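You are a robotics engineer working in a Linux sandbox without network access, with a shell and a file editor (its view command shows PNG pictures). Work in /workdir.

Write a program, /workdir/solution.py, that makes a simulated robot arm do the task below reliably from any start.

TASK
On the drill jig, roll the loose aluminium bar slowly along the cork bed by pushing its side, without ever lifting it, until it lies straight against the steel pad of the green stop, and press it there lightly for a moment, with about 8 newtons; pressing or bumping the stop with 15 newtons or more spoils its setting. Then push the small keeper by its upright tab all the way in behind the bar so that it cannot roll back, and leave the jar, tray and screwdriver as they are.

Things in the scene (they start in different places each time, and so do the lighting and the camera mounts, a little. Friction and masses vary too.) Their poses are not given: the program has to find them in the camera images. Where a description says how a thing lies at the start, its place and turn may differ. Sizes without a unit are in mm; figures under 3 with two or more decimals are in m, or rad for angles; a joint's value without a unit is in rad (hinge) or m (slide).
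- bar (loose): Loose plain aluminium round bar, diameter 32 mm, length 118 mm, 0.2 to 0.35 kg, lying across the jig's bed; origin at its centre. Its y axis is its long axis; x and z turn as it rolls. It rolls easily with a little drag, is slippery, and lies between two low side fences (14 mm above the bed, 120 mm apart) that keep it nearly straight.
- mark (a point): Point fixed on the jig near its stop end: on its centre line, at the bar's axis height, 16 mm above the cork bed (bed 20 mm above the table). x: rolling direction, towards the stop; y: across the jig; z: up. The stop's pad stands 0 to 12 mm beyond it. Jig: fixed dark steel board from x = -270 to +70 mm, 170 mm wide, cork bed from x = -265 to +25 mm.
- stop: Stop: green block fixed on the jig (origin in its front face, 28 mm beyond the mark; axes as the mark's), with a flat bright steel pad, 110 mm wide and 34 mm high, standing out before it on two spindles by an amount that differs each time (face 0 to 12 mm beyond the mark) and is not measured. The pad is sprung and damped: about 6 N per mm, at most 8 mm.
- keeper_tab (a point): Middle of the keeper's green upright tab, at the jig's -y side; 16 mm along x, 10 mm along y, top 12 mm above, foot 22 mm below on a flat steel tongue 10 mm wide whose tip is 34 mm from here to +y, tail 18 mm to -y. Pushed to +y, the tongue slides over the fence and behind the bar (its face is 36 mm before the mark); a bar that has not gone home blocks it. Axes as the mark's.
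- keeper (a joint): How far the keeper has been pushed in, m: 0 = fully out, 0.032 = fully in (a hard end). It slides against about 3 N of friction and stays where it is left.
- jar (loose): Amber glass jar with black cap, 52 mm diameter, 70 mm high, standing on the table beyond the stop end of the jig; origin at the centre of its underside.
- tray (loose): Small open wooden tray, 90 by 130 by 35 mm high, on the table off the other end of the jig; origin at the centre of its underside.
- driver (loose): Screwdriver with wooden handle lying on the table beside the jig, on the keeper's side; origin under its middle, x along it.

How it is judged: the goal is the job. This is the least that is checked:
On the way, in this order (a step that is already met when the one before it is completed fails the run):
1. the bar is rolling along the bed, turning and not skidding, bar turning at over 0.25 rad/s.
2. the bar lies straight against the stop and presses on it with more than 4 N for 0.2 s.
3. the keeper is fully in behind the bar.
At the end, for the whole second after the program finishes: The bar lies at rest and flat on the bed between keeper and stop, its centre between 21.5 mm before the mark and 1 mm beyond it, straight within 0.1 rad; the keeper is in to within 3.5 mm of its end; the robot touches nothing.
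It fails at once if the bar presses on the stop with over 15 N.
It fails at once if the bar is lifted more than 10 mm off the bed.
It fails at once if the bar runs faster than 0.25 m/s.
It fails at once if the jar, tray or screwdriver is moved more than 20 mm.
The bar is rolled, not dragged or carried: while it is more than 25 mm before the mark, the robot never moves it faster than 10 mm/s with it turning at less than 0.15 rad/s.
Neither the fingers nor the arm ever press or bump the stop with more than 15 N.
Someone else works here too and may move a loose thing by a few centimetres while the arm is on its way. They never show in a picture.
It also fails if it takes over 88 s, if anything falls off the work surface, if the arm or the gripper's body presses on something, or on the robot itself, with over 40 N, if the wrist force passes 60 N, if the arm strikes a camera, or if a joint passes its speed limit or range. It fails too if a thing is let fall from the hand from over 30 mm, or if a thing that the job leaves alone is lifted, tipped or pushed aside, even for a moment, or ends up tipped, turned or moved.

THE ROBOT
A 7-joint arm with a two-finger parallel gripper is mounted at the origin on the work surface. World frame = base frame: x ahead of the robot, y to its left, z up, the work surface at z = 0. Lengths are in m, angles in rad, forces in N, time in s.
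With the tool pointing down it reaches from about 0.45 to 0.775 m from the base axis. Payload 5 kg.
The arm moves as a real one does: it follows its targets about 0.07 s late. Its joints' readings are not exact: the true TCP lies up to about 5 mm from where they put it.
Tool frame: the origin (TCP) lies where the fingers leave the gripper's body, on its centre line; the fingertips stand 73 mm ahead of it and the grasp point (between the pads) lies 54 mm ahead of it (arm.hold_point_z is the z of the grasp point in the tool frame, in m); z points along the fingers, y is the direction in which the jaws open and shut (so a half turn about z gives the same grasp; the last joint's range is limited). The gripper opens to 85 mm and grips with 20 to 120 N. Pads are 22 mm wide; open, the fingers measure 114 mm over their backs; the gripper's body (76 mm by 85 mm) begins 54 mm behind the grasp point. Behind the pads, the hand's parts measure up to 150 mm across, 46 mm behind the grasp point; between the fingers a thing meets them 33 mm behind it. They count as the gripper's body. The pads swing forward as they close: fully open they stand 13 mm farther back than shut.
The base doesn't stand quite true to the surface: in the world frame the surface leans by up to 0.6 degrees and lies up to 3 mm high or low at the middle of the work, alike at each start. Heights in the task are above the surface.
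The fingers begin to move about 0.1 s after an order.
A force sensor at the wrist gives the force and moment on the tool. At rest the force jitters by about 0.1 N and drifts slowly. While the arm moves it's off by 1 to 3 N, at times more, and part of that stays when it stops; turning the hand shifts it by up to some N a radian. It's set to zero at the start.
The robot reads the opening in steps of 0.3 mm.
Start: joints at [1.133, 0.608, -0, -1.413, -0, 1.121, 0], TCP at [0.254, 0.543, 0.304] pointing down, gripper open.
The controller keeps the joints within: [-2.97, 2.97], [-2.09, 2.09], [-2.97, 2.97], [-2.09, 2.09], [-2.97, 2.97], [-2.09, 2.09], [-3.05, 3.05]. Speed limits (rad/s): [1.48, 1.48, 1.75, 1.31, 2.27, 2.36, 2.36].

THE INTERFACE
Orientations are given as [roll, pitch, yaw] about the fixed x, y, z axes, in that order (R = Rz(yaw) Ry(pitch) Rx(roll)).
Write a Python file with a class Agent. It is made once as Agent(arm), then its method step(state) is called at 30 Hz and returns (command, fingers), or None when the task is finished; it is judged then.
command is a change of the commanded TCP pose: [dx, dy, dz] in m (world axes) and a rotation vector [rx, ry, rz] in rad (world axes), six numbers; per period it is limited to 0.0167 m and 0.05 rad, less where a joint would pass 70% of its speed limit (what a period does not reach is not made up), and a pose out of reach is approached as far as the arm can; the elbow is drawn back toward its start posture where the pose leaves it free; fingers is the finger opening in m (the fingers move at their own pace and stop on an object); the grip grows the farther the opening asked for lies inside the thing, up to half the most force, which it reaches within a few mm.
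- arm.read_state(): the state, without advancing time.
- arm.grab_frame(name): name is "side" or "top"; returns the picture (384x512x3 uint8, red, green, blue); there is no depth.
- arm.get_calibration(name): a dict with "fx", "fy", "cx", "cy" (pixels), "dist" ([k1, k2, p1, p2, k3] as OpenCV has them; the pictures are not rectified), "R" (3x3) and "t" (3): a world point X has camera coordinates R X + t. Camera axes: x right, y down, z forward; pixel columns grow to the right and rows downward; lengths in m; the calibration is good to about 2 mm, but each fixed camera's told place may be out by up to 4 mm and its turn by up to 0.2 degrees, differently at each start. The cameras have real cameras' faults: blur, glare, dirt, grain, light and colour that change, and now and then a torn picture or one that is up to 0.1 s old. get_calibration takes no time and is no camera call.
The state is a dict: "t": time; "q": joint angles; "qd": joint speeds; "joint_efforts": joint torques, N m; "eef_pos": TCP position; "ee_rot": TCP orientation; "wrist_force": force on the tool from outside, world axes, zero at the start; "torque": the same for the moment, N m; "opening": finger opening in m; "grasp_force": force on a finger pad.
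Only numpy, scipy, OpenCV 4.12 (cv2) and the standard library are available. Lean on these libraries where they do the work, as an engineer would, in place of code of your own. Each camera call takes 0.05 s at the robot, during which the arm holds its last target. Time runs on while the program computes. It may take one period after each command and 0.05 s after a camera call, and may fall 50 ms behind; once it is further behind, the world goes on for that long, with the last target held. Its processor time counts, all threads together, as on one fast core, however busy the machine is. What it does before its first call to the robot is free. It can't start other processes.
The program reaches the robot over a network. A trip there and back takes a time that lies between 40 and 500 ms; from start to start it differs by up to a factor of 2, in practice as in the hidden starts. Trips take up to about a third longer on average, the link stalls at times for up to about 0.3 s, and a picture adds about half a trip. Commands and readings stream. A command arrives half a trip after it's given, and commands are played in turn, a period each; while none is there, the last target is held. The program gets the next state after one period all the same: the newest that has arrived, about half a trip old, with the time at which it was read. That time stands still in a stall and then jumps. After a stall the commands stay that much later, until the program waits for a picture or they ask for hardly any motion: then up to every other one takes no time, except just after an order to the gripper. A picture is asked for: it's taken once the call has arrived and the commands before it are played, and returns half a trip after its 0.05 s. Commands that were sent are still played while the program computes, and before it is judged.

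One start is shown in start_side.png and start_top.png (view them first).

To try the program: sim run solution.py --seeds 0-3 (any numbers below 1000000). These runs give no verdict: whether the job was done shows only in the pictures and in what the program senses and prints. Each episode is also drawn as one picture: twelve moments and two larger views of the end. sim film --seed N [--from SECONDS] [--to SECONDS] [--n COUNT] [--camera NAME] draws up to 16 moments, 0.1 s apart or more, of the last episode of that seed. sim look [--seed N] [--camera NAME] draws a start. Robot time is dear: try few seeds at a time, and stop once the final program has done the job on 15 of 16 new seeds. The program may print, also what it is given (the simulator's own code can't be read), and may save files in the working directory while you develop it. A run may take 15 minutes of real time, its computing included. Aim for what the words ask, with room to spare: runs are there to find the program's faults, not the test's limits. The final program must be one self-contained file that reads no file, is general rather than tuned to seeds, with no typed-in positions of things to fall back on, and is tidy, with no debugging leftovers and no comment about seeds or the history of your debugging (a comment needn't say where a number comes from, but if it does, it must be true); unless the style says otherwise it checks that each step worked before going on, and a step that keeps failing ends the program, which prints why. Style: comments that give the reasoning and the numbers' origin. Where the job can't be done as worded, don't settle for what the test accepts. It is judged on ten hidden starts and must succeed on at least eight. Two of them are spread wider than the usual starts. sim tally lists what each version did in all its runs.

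View /workdir/start_side.png

View /workdir/start_top.png

```bash
cd /workdir; ls -la; sim --help; sim run --help; sim look --help; sim film --help; nproc; python3 -c "import cv2,scipy;print(cv2.__version__,scipy.__version__)"
```

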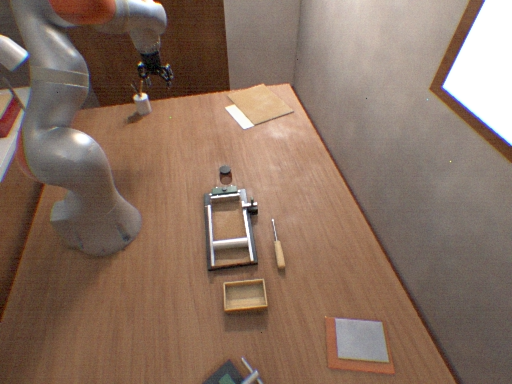

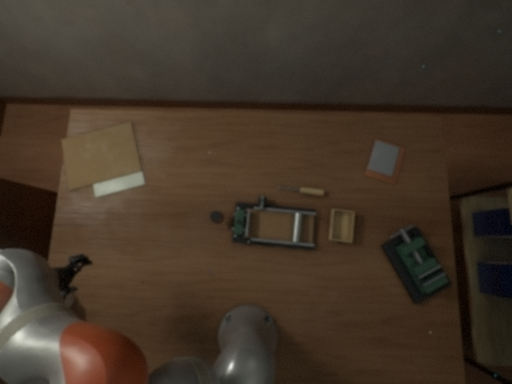

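```text
total 528
drwxr-xr-x  3 agent agent   4096 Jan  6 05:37 .
drwxr-xr-x 23 root  root    4096 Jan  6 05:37 ..
drwxr-xr-x  2 agent agent   4096 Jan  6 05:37 pics
-rw-r--r--  1 agent agent 309001 Jan  1  1970 start_side.png
-rw-r--r--  1 agent agent 215556 Jan  1  1970 start_top.png
usage: sim [-h] {run,look,film,tally} ...

positional arguments:
  {run,look,film,tally}

options:
  -h, --help            show this help message and exit
usage: sim run [-h] [--seeds SEEDS] [--film] program

positional arguments:
  program

options:
  -h, --help     show this help message and exit
  --seeds SEEDS
  --film
usage: sim look [-h] [--seed SEED] [--camera CAMERA]

options:
  -h, --help       show this help message and exit
  --seed SEED
  --camera CAMERA
usage: sim film [-h] [--seed SEED] [--from START] [--to STOP] [--n N]
                [--camera CAMERA]

options:
  -h, --help       show this help message and exit
  --seed SEED
  --from START
  --to STOP
  --n N
  --camera CAMERA
4
4.12.0 1.16.1
```

```bash
cd /workdir; python3 -c "
import cv2,numpy as np
a=cv2.imread('start_side.png')[150:320,170:310];b=cv2.imread('start_top.png')[170:270,195:365]
a=cv2.resize(a,None,fx=6,fy=6,interpolation=cv2.INTER_CUBIC);b=cv2.resize(np.rot90(b,-1),None,fx=6,fy=6,interpolation=cv2.INTER_CUBIC)
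cv2.imwrite('z.png',np.hstack([a,cv2.convertScaleAbs(b,alpha=2)]))"
for s in 1 2 3; do sim look --seed $s; done; ls pics; sim tally
```

View /workdir/z.png

```text
picture: /workdir/pics/look_1.png
picture: /workdir/pics/look_2.png
picture: /workdir/pics/look_3.png
look_1.png
look_2.png
look_3.png
no runs yet
```

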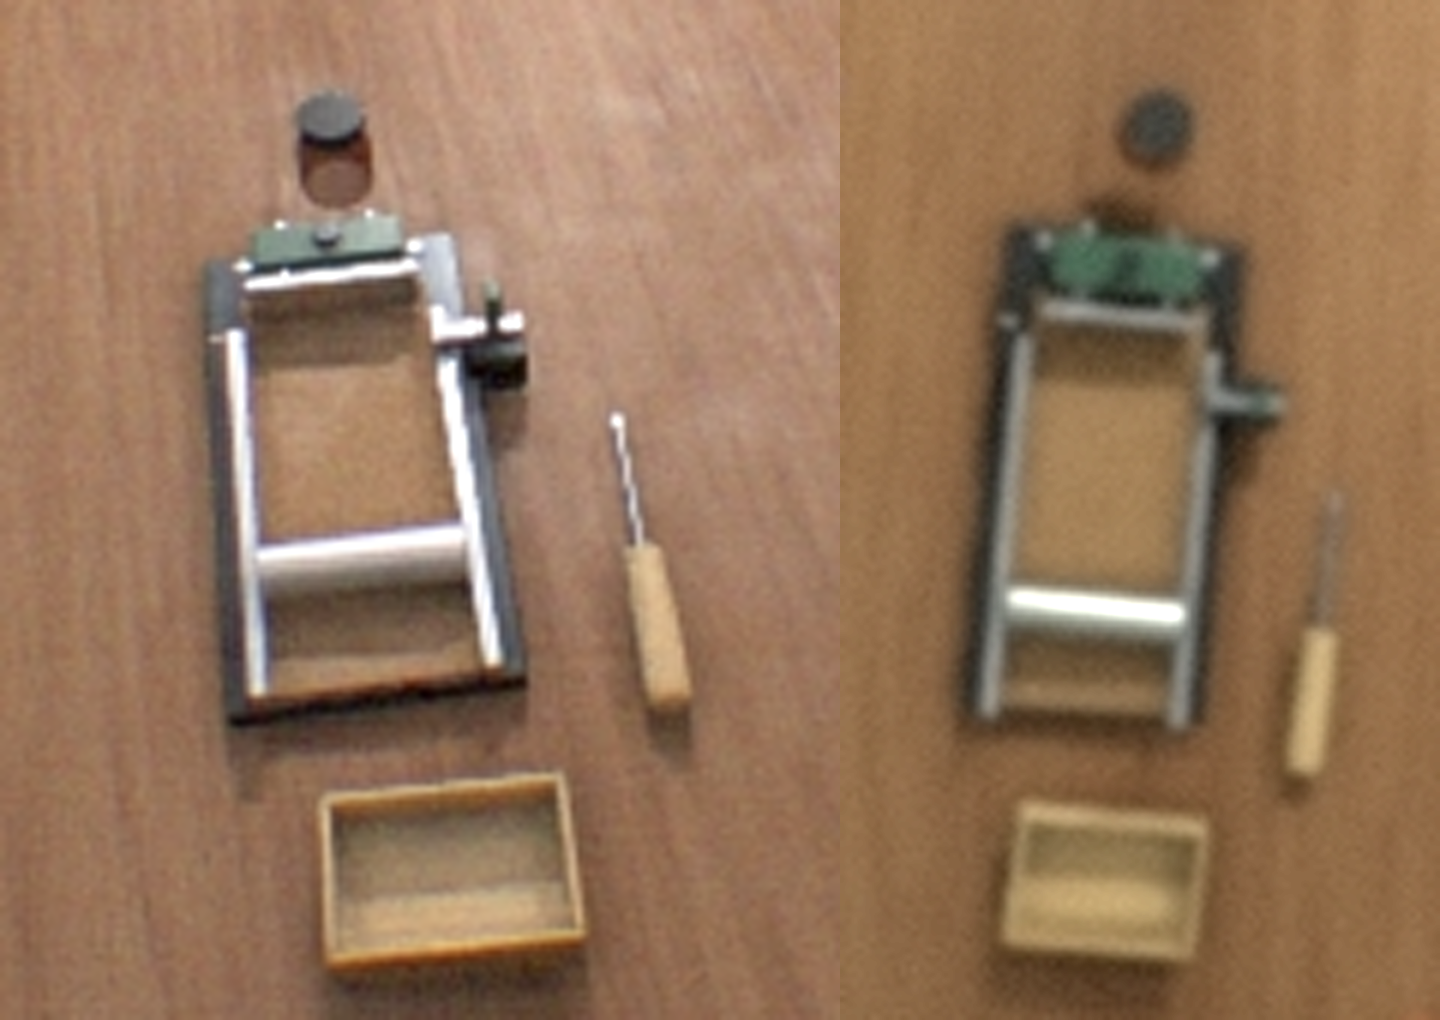

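View /workdir/pics/look_1.png

View /workdir/pics/look_2.png

View /workdir/pics/look_3.png

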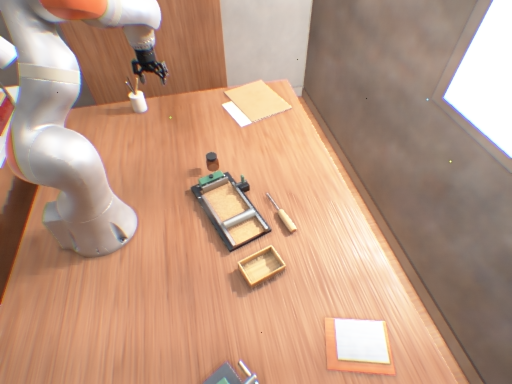

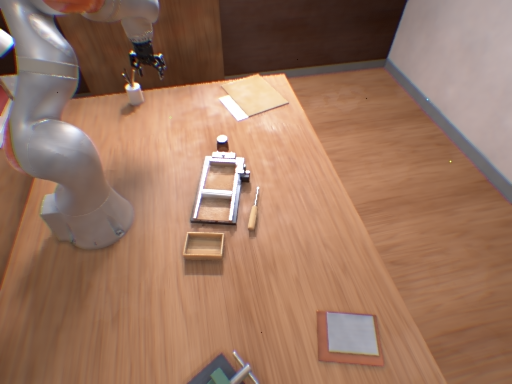

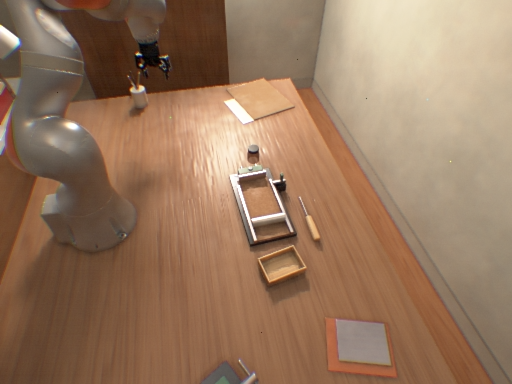

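```bash
cd /workdir; mkdir -p data; cat > grab.py <<'E'
import numpy as np, pickle, time, os
class Agent:
    def __init__(s, arm):
        s.arm=arm
    def step(s, st):
        a=s.arm
        d={'cal':{n:a.get_calibration(n) for n in('side','top')},'st':st}
        t0=a.read_state()['t']
        for n in('side','top'):
            d[n]=[a.grab_frame(n) for _ in range(3)]
        print(t0,a.read_state()['t'],a.hold_point_z, os.getcwd())
        k=len(os.listdir('data'))
        pickle.dump(d,open('data/g_%d.pkl'%(abs(d['cal']['top']['t'][0])*1e7),'wb'))
        print('%d'%(abs(d['cal']['top']['t'][0])*1e7))
        return None
E
sim run grab.py --seeds 0-11; ls data
```

```text
seed 0: ran (2.31 s)
  peaks (forces smoothed over 0.04 s; joint_speed as a share of its limit): {'wrist_N': 0.02, 'joint_speed': 0.0}
  printed:
    0.0 0.9583 0.0539 /workdir
    372386
seed 1: ran (2.16 s)
  peaks (forces smoothed over 0.04 s; joint_speed as a share of its limit): {'wrist_N': 0.02, 'joint_speed': 0.0}
  printed:
    0.0 0.8333 0.0539 /workdir
    35621
seed 2: ran (2.25 s)
  peaks (forces smoothed over 0.04 s; joint_speed as a share of its limit): {'wrist_N': 0.02, 'joint_speed': 0.0}
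  printed:
    0.0 0.925 0.0539 /workdir
    491183
seed 3: ran (1.99 s)
  peaks (forces smoothed over 0.04 s; joint_speed as a share of its limit): {'wrist_N': 0.02, 'joint_speed': 0.0}
  printed:
    0.0 0.6667 0.0539 /workdir
    253391
seed 4: ran (2.13 s)
  peaks (forces smoothed over 0.04 s; joint_speed as a share of its limit): {'wrist_N': 0.02, 'joint_speed': 0.0}
  printed:
    0.0 0.8083 0.0539 /workdir
    761767
seed 5: ran (2.2 s)
  peaks (forces smoothed over 0.04 s; joint_speed as a share of its limit): {'wrist_N': 0.02, 'joint_speed': 0.0}
  printed:
    0.0 0.875 0.0539 /workdir
    295492
seed 6: ran (2.57 s)
  peaks (forces smoothed over 0.04 s; joint_speed as a share of its limit): {'wrist_N': 0.02, 'joint_speed': 0.0}
  printed:
    0.0 1.225 0.0539 /workdir
    486970
seed 7: ran (2.34 s)
  peaks (forces smoothed over 0.04 s; joint_speed as a share of its limit): {'wrist_N': 0.02, 'joint_speed': 0.0}
  printed:
    0.0 1.0 0.0539 /workdir
    808999
seed 8: ran (2.34 s)
  peaks (forces smoothed over 0.04 s; joint_speed as a share of its limit): {'wrist_N': 0.02, 'joint_speed': 0.0}
  printed:
    0.0 1.0083 0.0539 /workdir
    611672
seed 9: ran (2.33 s)
  peaks (forces smoothed over 0.04 s; joint_speed as a share of its limit): {'wrist_N': 0.02, 'joint_speed': 0.0}
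  printed:
    0.0 1.0 0.0539 /workdir
    66209
seed 10: ran (2.16 s)
  peaks (forces smoothed over 0.04 s; joint_speed as a share of its limit): {'wrist_N': 0.02, 'joint_speed': 0.0}
  printed:
    0.0 0.8167 0.0539 /workdir
    586485
seed 11: ran (2.28 s)
  peaks (forces smoothed over 0.04 s; joint_speed as a share of its limit): {'wrist_N': 0.02, 'joint_speed': 0.0}
  printed:
    0.0 0.9417 0.0539 /workdir
    140450
12 run
g_140450.pkl
g_253391.pkl
g_295492.pkl
g_35621.pkl
g_372386.pkl
g_486970.pkl
g_491183.pkl
g_586485.pkl
g_611672.pkl
g_66209.pkl
g_761767.pkl
g_808999.pkl
```

```bash
cd /workdir/data; i=0; for k in 372386 35621 491183 253391 761767 295492 486970 808999 611672 66209 586485 140450; do mv g_$k.pkl s$i.pkl; i=$((i+1)); done; cd ..
cat > util.py <<'E'
import numpy as np, cv2, pickle
def load(i): return pickle.load(open(f'data/s{i}.pkl','rb'))
def proj(c,X):
    P=X@np.array(c['R']).T+np.array(c['t']); x=P[...,0]/P[...,2]; y=P[...,1]/P[...,2]
    k1,k2,p1,p2,k3=c['dist']; r=x*x+y*y; f=1+r*(k1+r*(k2+r*k3))
    return np.stack([c['fx']*(x*f+2*p1*x*y+p2*(r+2*x*x))+c['cx'],c['fy']*(y*f+p1*(r+2*y*y)+2*p2*x*y)+c['cy']],-1)
def samp(im,c,X,it=cv2.INTER_CUBIC):
    uv=proj(c,X).astype(np.float32); return cv2.remap(im,uv[...,0],uv[...,1],it)
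E
python3 -c "
from util import *
np.set_printoptions(precision=4,suppress=True)
for i in (0,1,2):
  d=load(i)
  for n in d['cal']:
    c=d['cal'][n];print(n,c['fx'],c['fy'],c['cx'],c['cy'],c['dist'],-np.array(c['R']).T@c['t'])
print(d['st'])
xs,ys=np.meshgrid(np.arange(.25,.9,.002),np.arange(.5,-.45,-.002))
X=np.stack([xs,ys,xs*0+.02],-1)
for n in('top','side'):
  T=[]
  for i in range(12):
    d=load(i);im=np.median(d[n],0).astype(np.float32);o=samp(im,d['cal'][n],X);T.append(np.clip(o*130/o.mean(),0,255)[...,::-1])
  cv2.imwrite(n+'.png',np.vstack([np.hstack(T[:6]),np.hstack(T[6:])]))
"
```

View /workdir/top.png

View /workdir/side.png

```text
side 312.088 311.704 254.596 193.084 [-0.0535  0.0622  0.      0.0009 -0.0204] [ 0.4244 -0.7747  0.9267]
top 279.46666666666664 279.46666666666664 258.61466666666666 194.7 [0. 0. 0. 0. 0.] [ 0.352  -0.0411  1.193 ]
side 312.088 311.704 254.596 193.084 [-0.0535  0.0622  0.      0.0009 -0.0204] [ 0.424  -0.7602  0.9409]
top 279.46666666666664 279.46666666666664 258.61466666666666 194.7 [0. 0. 0. 0. 0.] [ 0.337  -0.0313  1.2157]
side 312.088 311.704 254.596 193.084 [-0.0535  0.0622  0.      0.0009 -0.0204] [ 0.4197 -0.7575  0.9623]
top 279.46666666666664 279.46666666666664 258.61466666666666 194.7 [0. 0. 0. 0. 0.] [ 0.3467 -0.0134  1.2188]
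{'t': 0.0, 'q': array([ 1.133 ,  0.6078,  0.    , -1.4132, -0.    ,  1.1206,  0.    ]), 'qd': array([ 0.002 ,  0.0012,  0.002 , -0.0024,  0.0017,  0.0012,  0.0004]), 'joint_efforts': array([ -0.2032, -58.401 ,  -0.5405,  23.8609,  -0.6466,   0.0158,
        -0.0012]), 'eef_pos': array([0.2544, 0.5434, 0.3039]), 'ee_rot': array([3.1416, 0.    , 1.133 ]), 'wrist_force': array([0., 0., 0.]), 'torque': array([ 0.0012,  0.0065, -0.0035]), 'grasp_force': 0.0, 'opening': 0.08544900000000001}
[ WARN:0@0.320] global loadsave.cpp:1063 imwrite_ Unsupported depth image for selected encoder is fallbacked to CV_8U.
```

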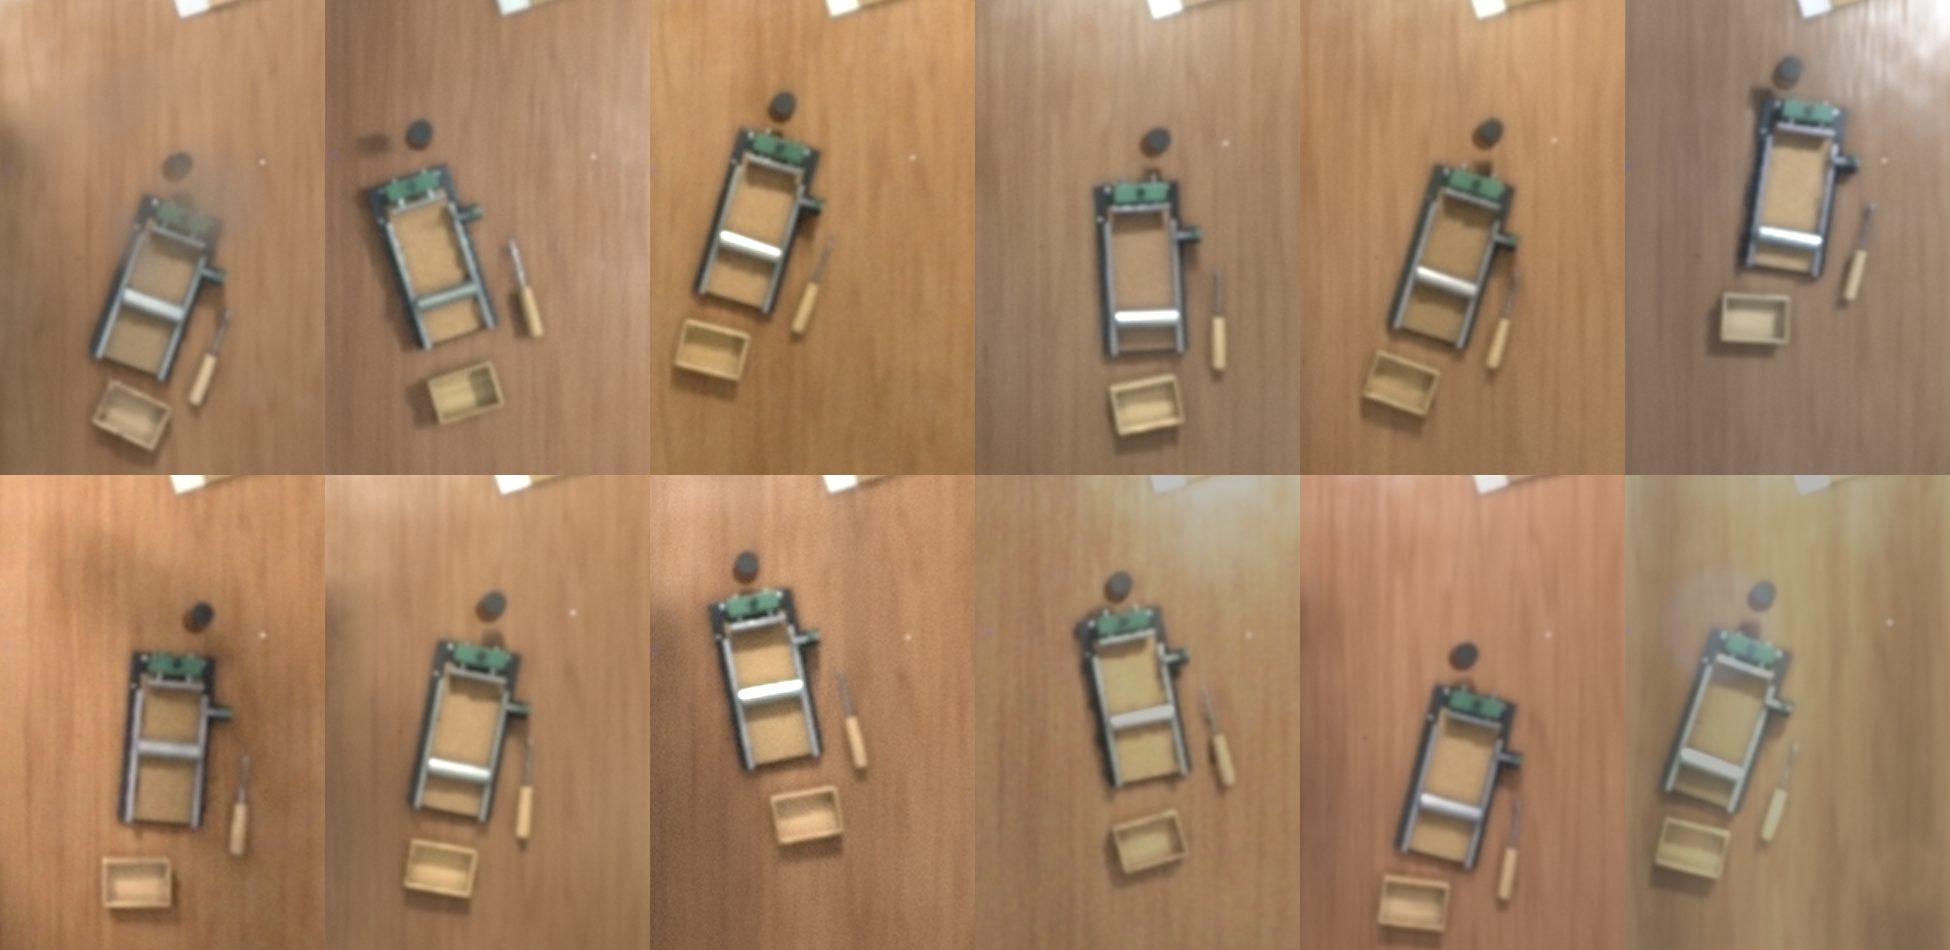

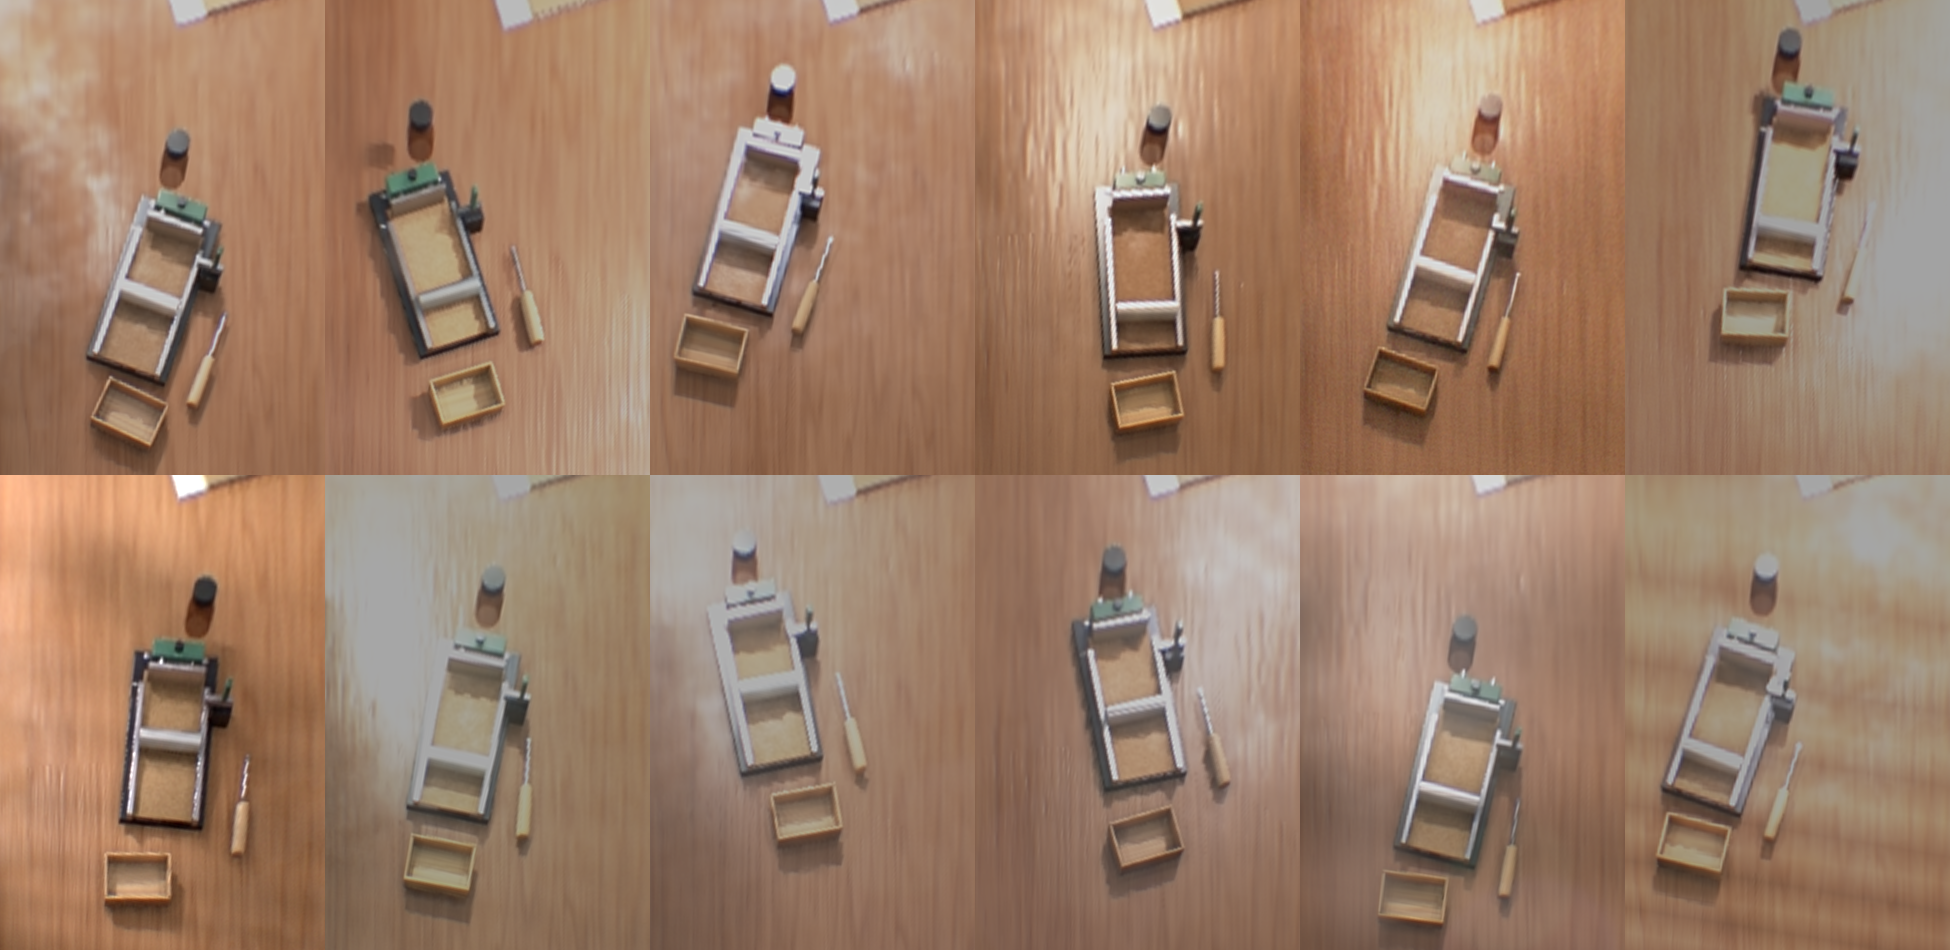

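```bash
cd /workdir; cat > v1.py <<'E'
from util import *
import time
RES=.004
def coarse(im,c):
    xs=np.arange(.1,1.05,RES); ys=np.arange(-.6,.6,RES)
    X,Y=np.meshgrid(xs,ys); o=samp(im,c,np.stack([X,Y,X*0+.025],-1))
    f=np.log(np.maximum(o,0)+8); w=(f[...,0]-.5*f[...,1]-.5*f[...,2]).astype(np.float32)
    r=np.arange(-55,56)*RES; U,V=np.meshgrid(r,r); best=[]
    for a in np.radians(np.arange(0,360,3)):
        x=U*np.cos(a)+V*np.sin(a)-.1; y=-U*np.sin(a)+V*np.cos(a)
        T=np.zeros_like(x,np.float32)
        T[(x>-.27)&(x<.07)&(abs(y)<.085)]=-1
        T[(x>-.27)&(x<.0)&(abs(y)<.06)]=0
        T[(x>-.055)&(x<-.027)&(y<-.06)&(y>-.12)]=-1
        T[(x>.028)&(x<.06)&(abs(y)<.05)]=-1.5
        m=cv2.matchTemplate(w,cv2.GaussianBlur(T,(0,0),1),cv2.TM_CCOEFF_NORMED); _,v,_,l=cv2.minMaxLoc(m)
        best.append((v,xs[l[0]+55]+.1*np.cos(a),ys[l[1]+55]+.1*np.sin(a),a))
    return max(best)
def jig(p,x,y,z):
    return np.stack([p[0]+x*np.cos(p[2])-y*np.sin(p[2]),p[1]+x*np.sin(p[2])+y*np.cos(p[2]),z+0*x],-1)
if __name__=='__main__':
  from scipy.optimize import minimize
  D=[load(i) for i in range(12)]; I=[{n:np.mean(d[n],0).astype(np.float32) for n in('top','side')} for d in D]
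  P=[]
  for d,im in zip(D,I):
    t=time.process_time();b=coarse(im['top'],d['cal']['top']);print(np.round(b,3),time.process_time()-t);P.append(np.array(b[1:]))
  x,y=np.meshgrid(np.arange(-.3,.1,.002),np.arange(.11,-.14,-.002))
  def g(i,p,x=x,y=y,n='top',z=.03):
    o=samp(I[i][n],D[i]['cal'][n],jig(p,x,y,z)); return o/o.mean((0,1))
  for it in range(3):
    M=np.mean([g(i,P[i]) for i in range(12)],0)
    for i in range(12):
      P[i]=minimize(lambda p:-np.corrcoef(g(i,p).ravel(),M.ravel())[0,1],P[i],method='Nelder-Mead',options=dict(initial_simplex=P[i]+np.vstack([np.zeros(3),np.diag([.003,.003,.02])]),xatol=1e-4)).x
  np.save('P.npy',P);print(np.round(P,4))
  x,y=np.meshgrid(np.arange(-.3,.12,.00025),np.arange(.11,-.14,-.00025))
  for n in('top','side'):
    M=np.mean([g(i,P[i],x,y,n) for i in (range(12) if n=='top' else (3,5,6))],0)
    M=M+1.0*(M-cv2.GaussianBlur(M,(0,0),16))
    M=np.clip(M*[150,120,100],0,255).astype(np.uint8)[...,::-1].copy()
    for v in range(-300,120,20): cv2.putText(M,str(v),((v+300)*4,20),0,.5,(255,255,255)); cv2.line(M,((v+300)*4,0),((v+300)*4,1000),(255,255,0),1)
    for v in range(-140,110,20): cv2.putText(M,str(v),(0,(110-v)*4),0,.5,(255,255,255)); cv2.line(M,(0,(110-v)*4),(1680,(110-v)*4),(255,255,0),1)
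    cv2.imwrite(n+'.png',M)
E
python3 v1.py
```

View /workdir/top.png

View /workdir/side.png

```text
[0.75  0.591 0.019 1.257] 0.133583805
[0.899 0.433 0.083 1.885] 0.12622093600000017
[0.844 0.49  0.161 1.309] 0.13199416100000017
[0.871 0.575 0.068 1.623] 0.13068952900000008
[0.863 0.583 0.087 1.257] 0.1265592659999999
[0.86  0.604 0.231 1.414] 0.12714763799999984
[0.839 0.594 0.071 1.466] 0.12991021000000025
[0.867 0.549 0.09  1.361] 0.12760210699999996
[0.855 0.459 0.194 1.78 ] 0.1290914299999999
[0.834 0.547 0.158 1.78 ] 0.13014173100000015
[ 0.858  0.586 -0.003  1.309] 0.13086873
[0.831 0.483 0.107 1.257] 0.12861282699999999
[[ 0.5955  0.0203  1.228 ]
 [ 0.4316  0.0856  1.8888]
 [ 0.4916  0.1566  1.2809]
 [ 0.5765  0.0689  1.6225]
 [ 0.5823  0.0867  1.2678]
 [ 0.6021  0.2285  1.4192]
 [ 0.5927  0.0752  1.4854]
 [ 0.5471  0.0908  1.3778]
 [ 0.4608  0.1934  1.7736]
 [ 0.5479  0.1606  1.7647]
 [ 0.5859 -0.0032  1.3194]
 [ 0.4824  0.1065  1.2456]]
```

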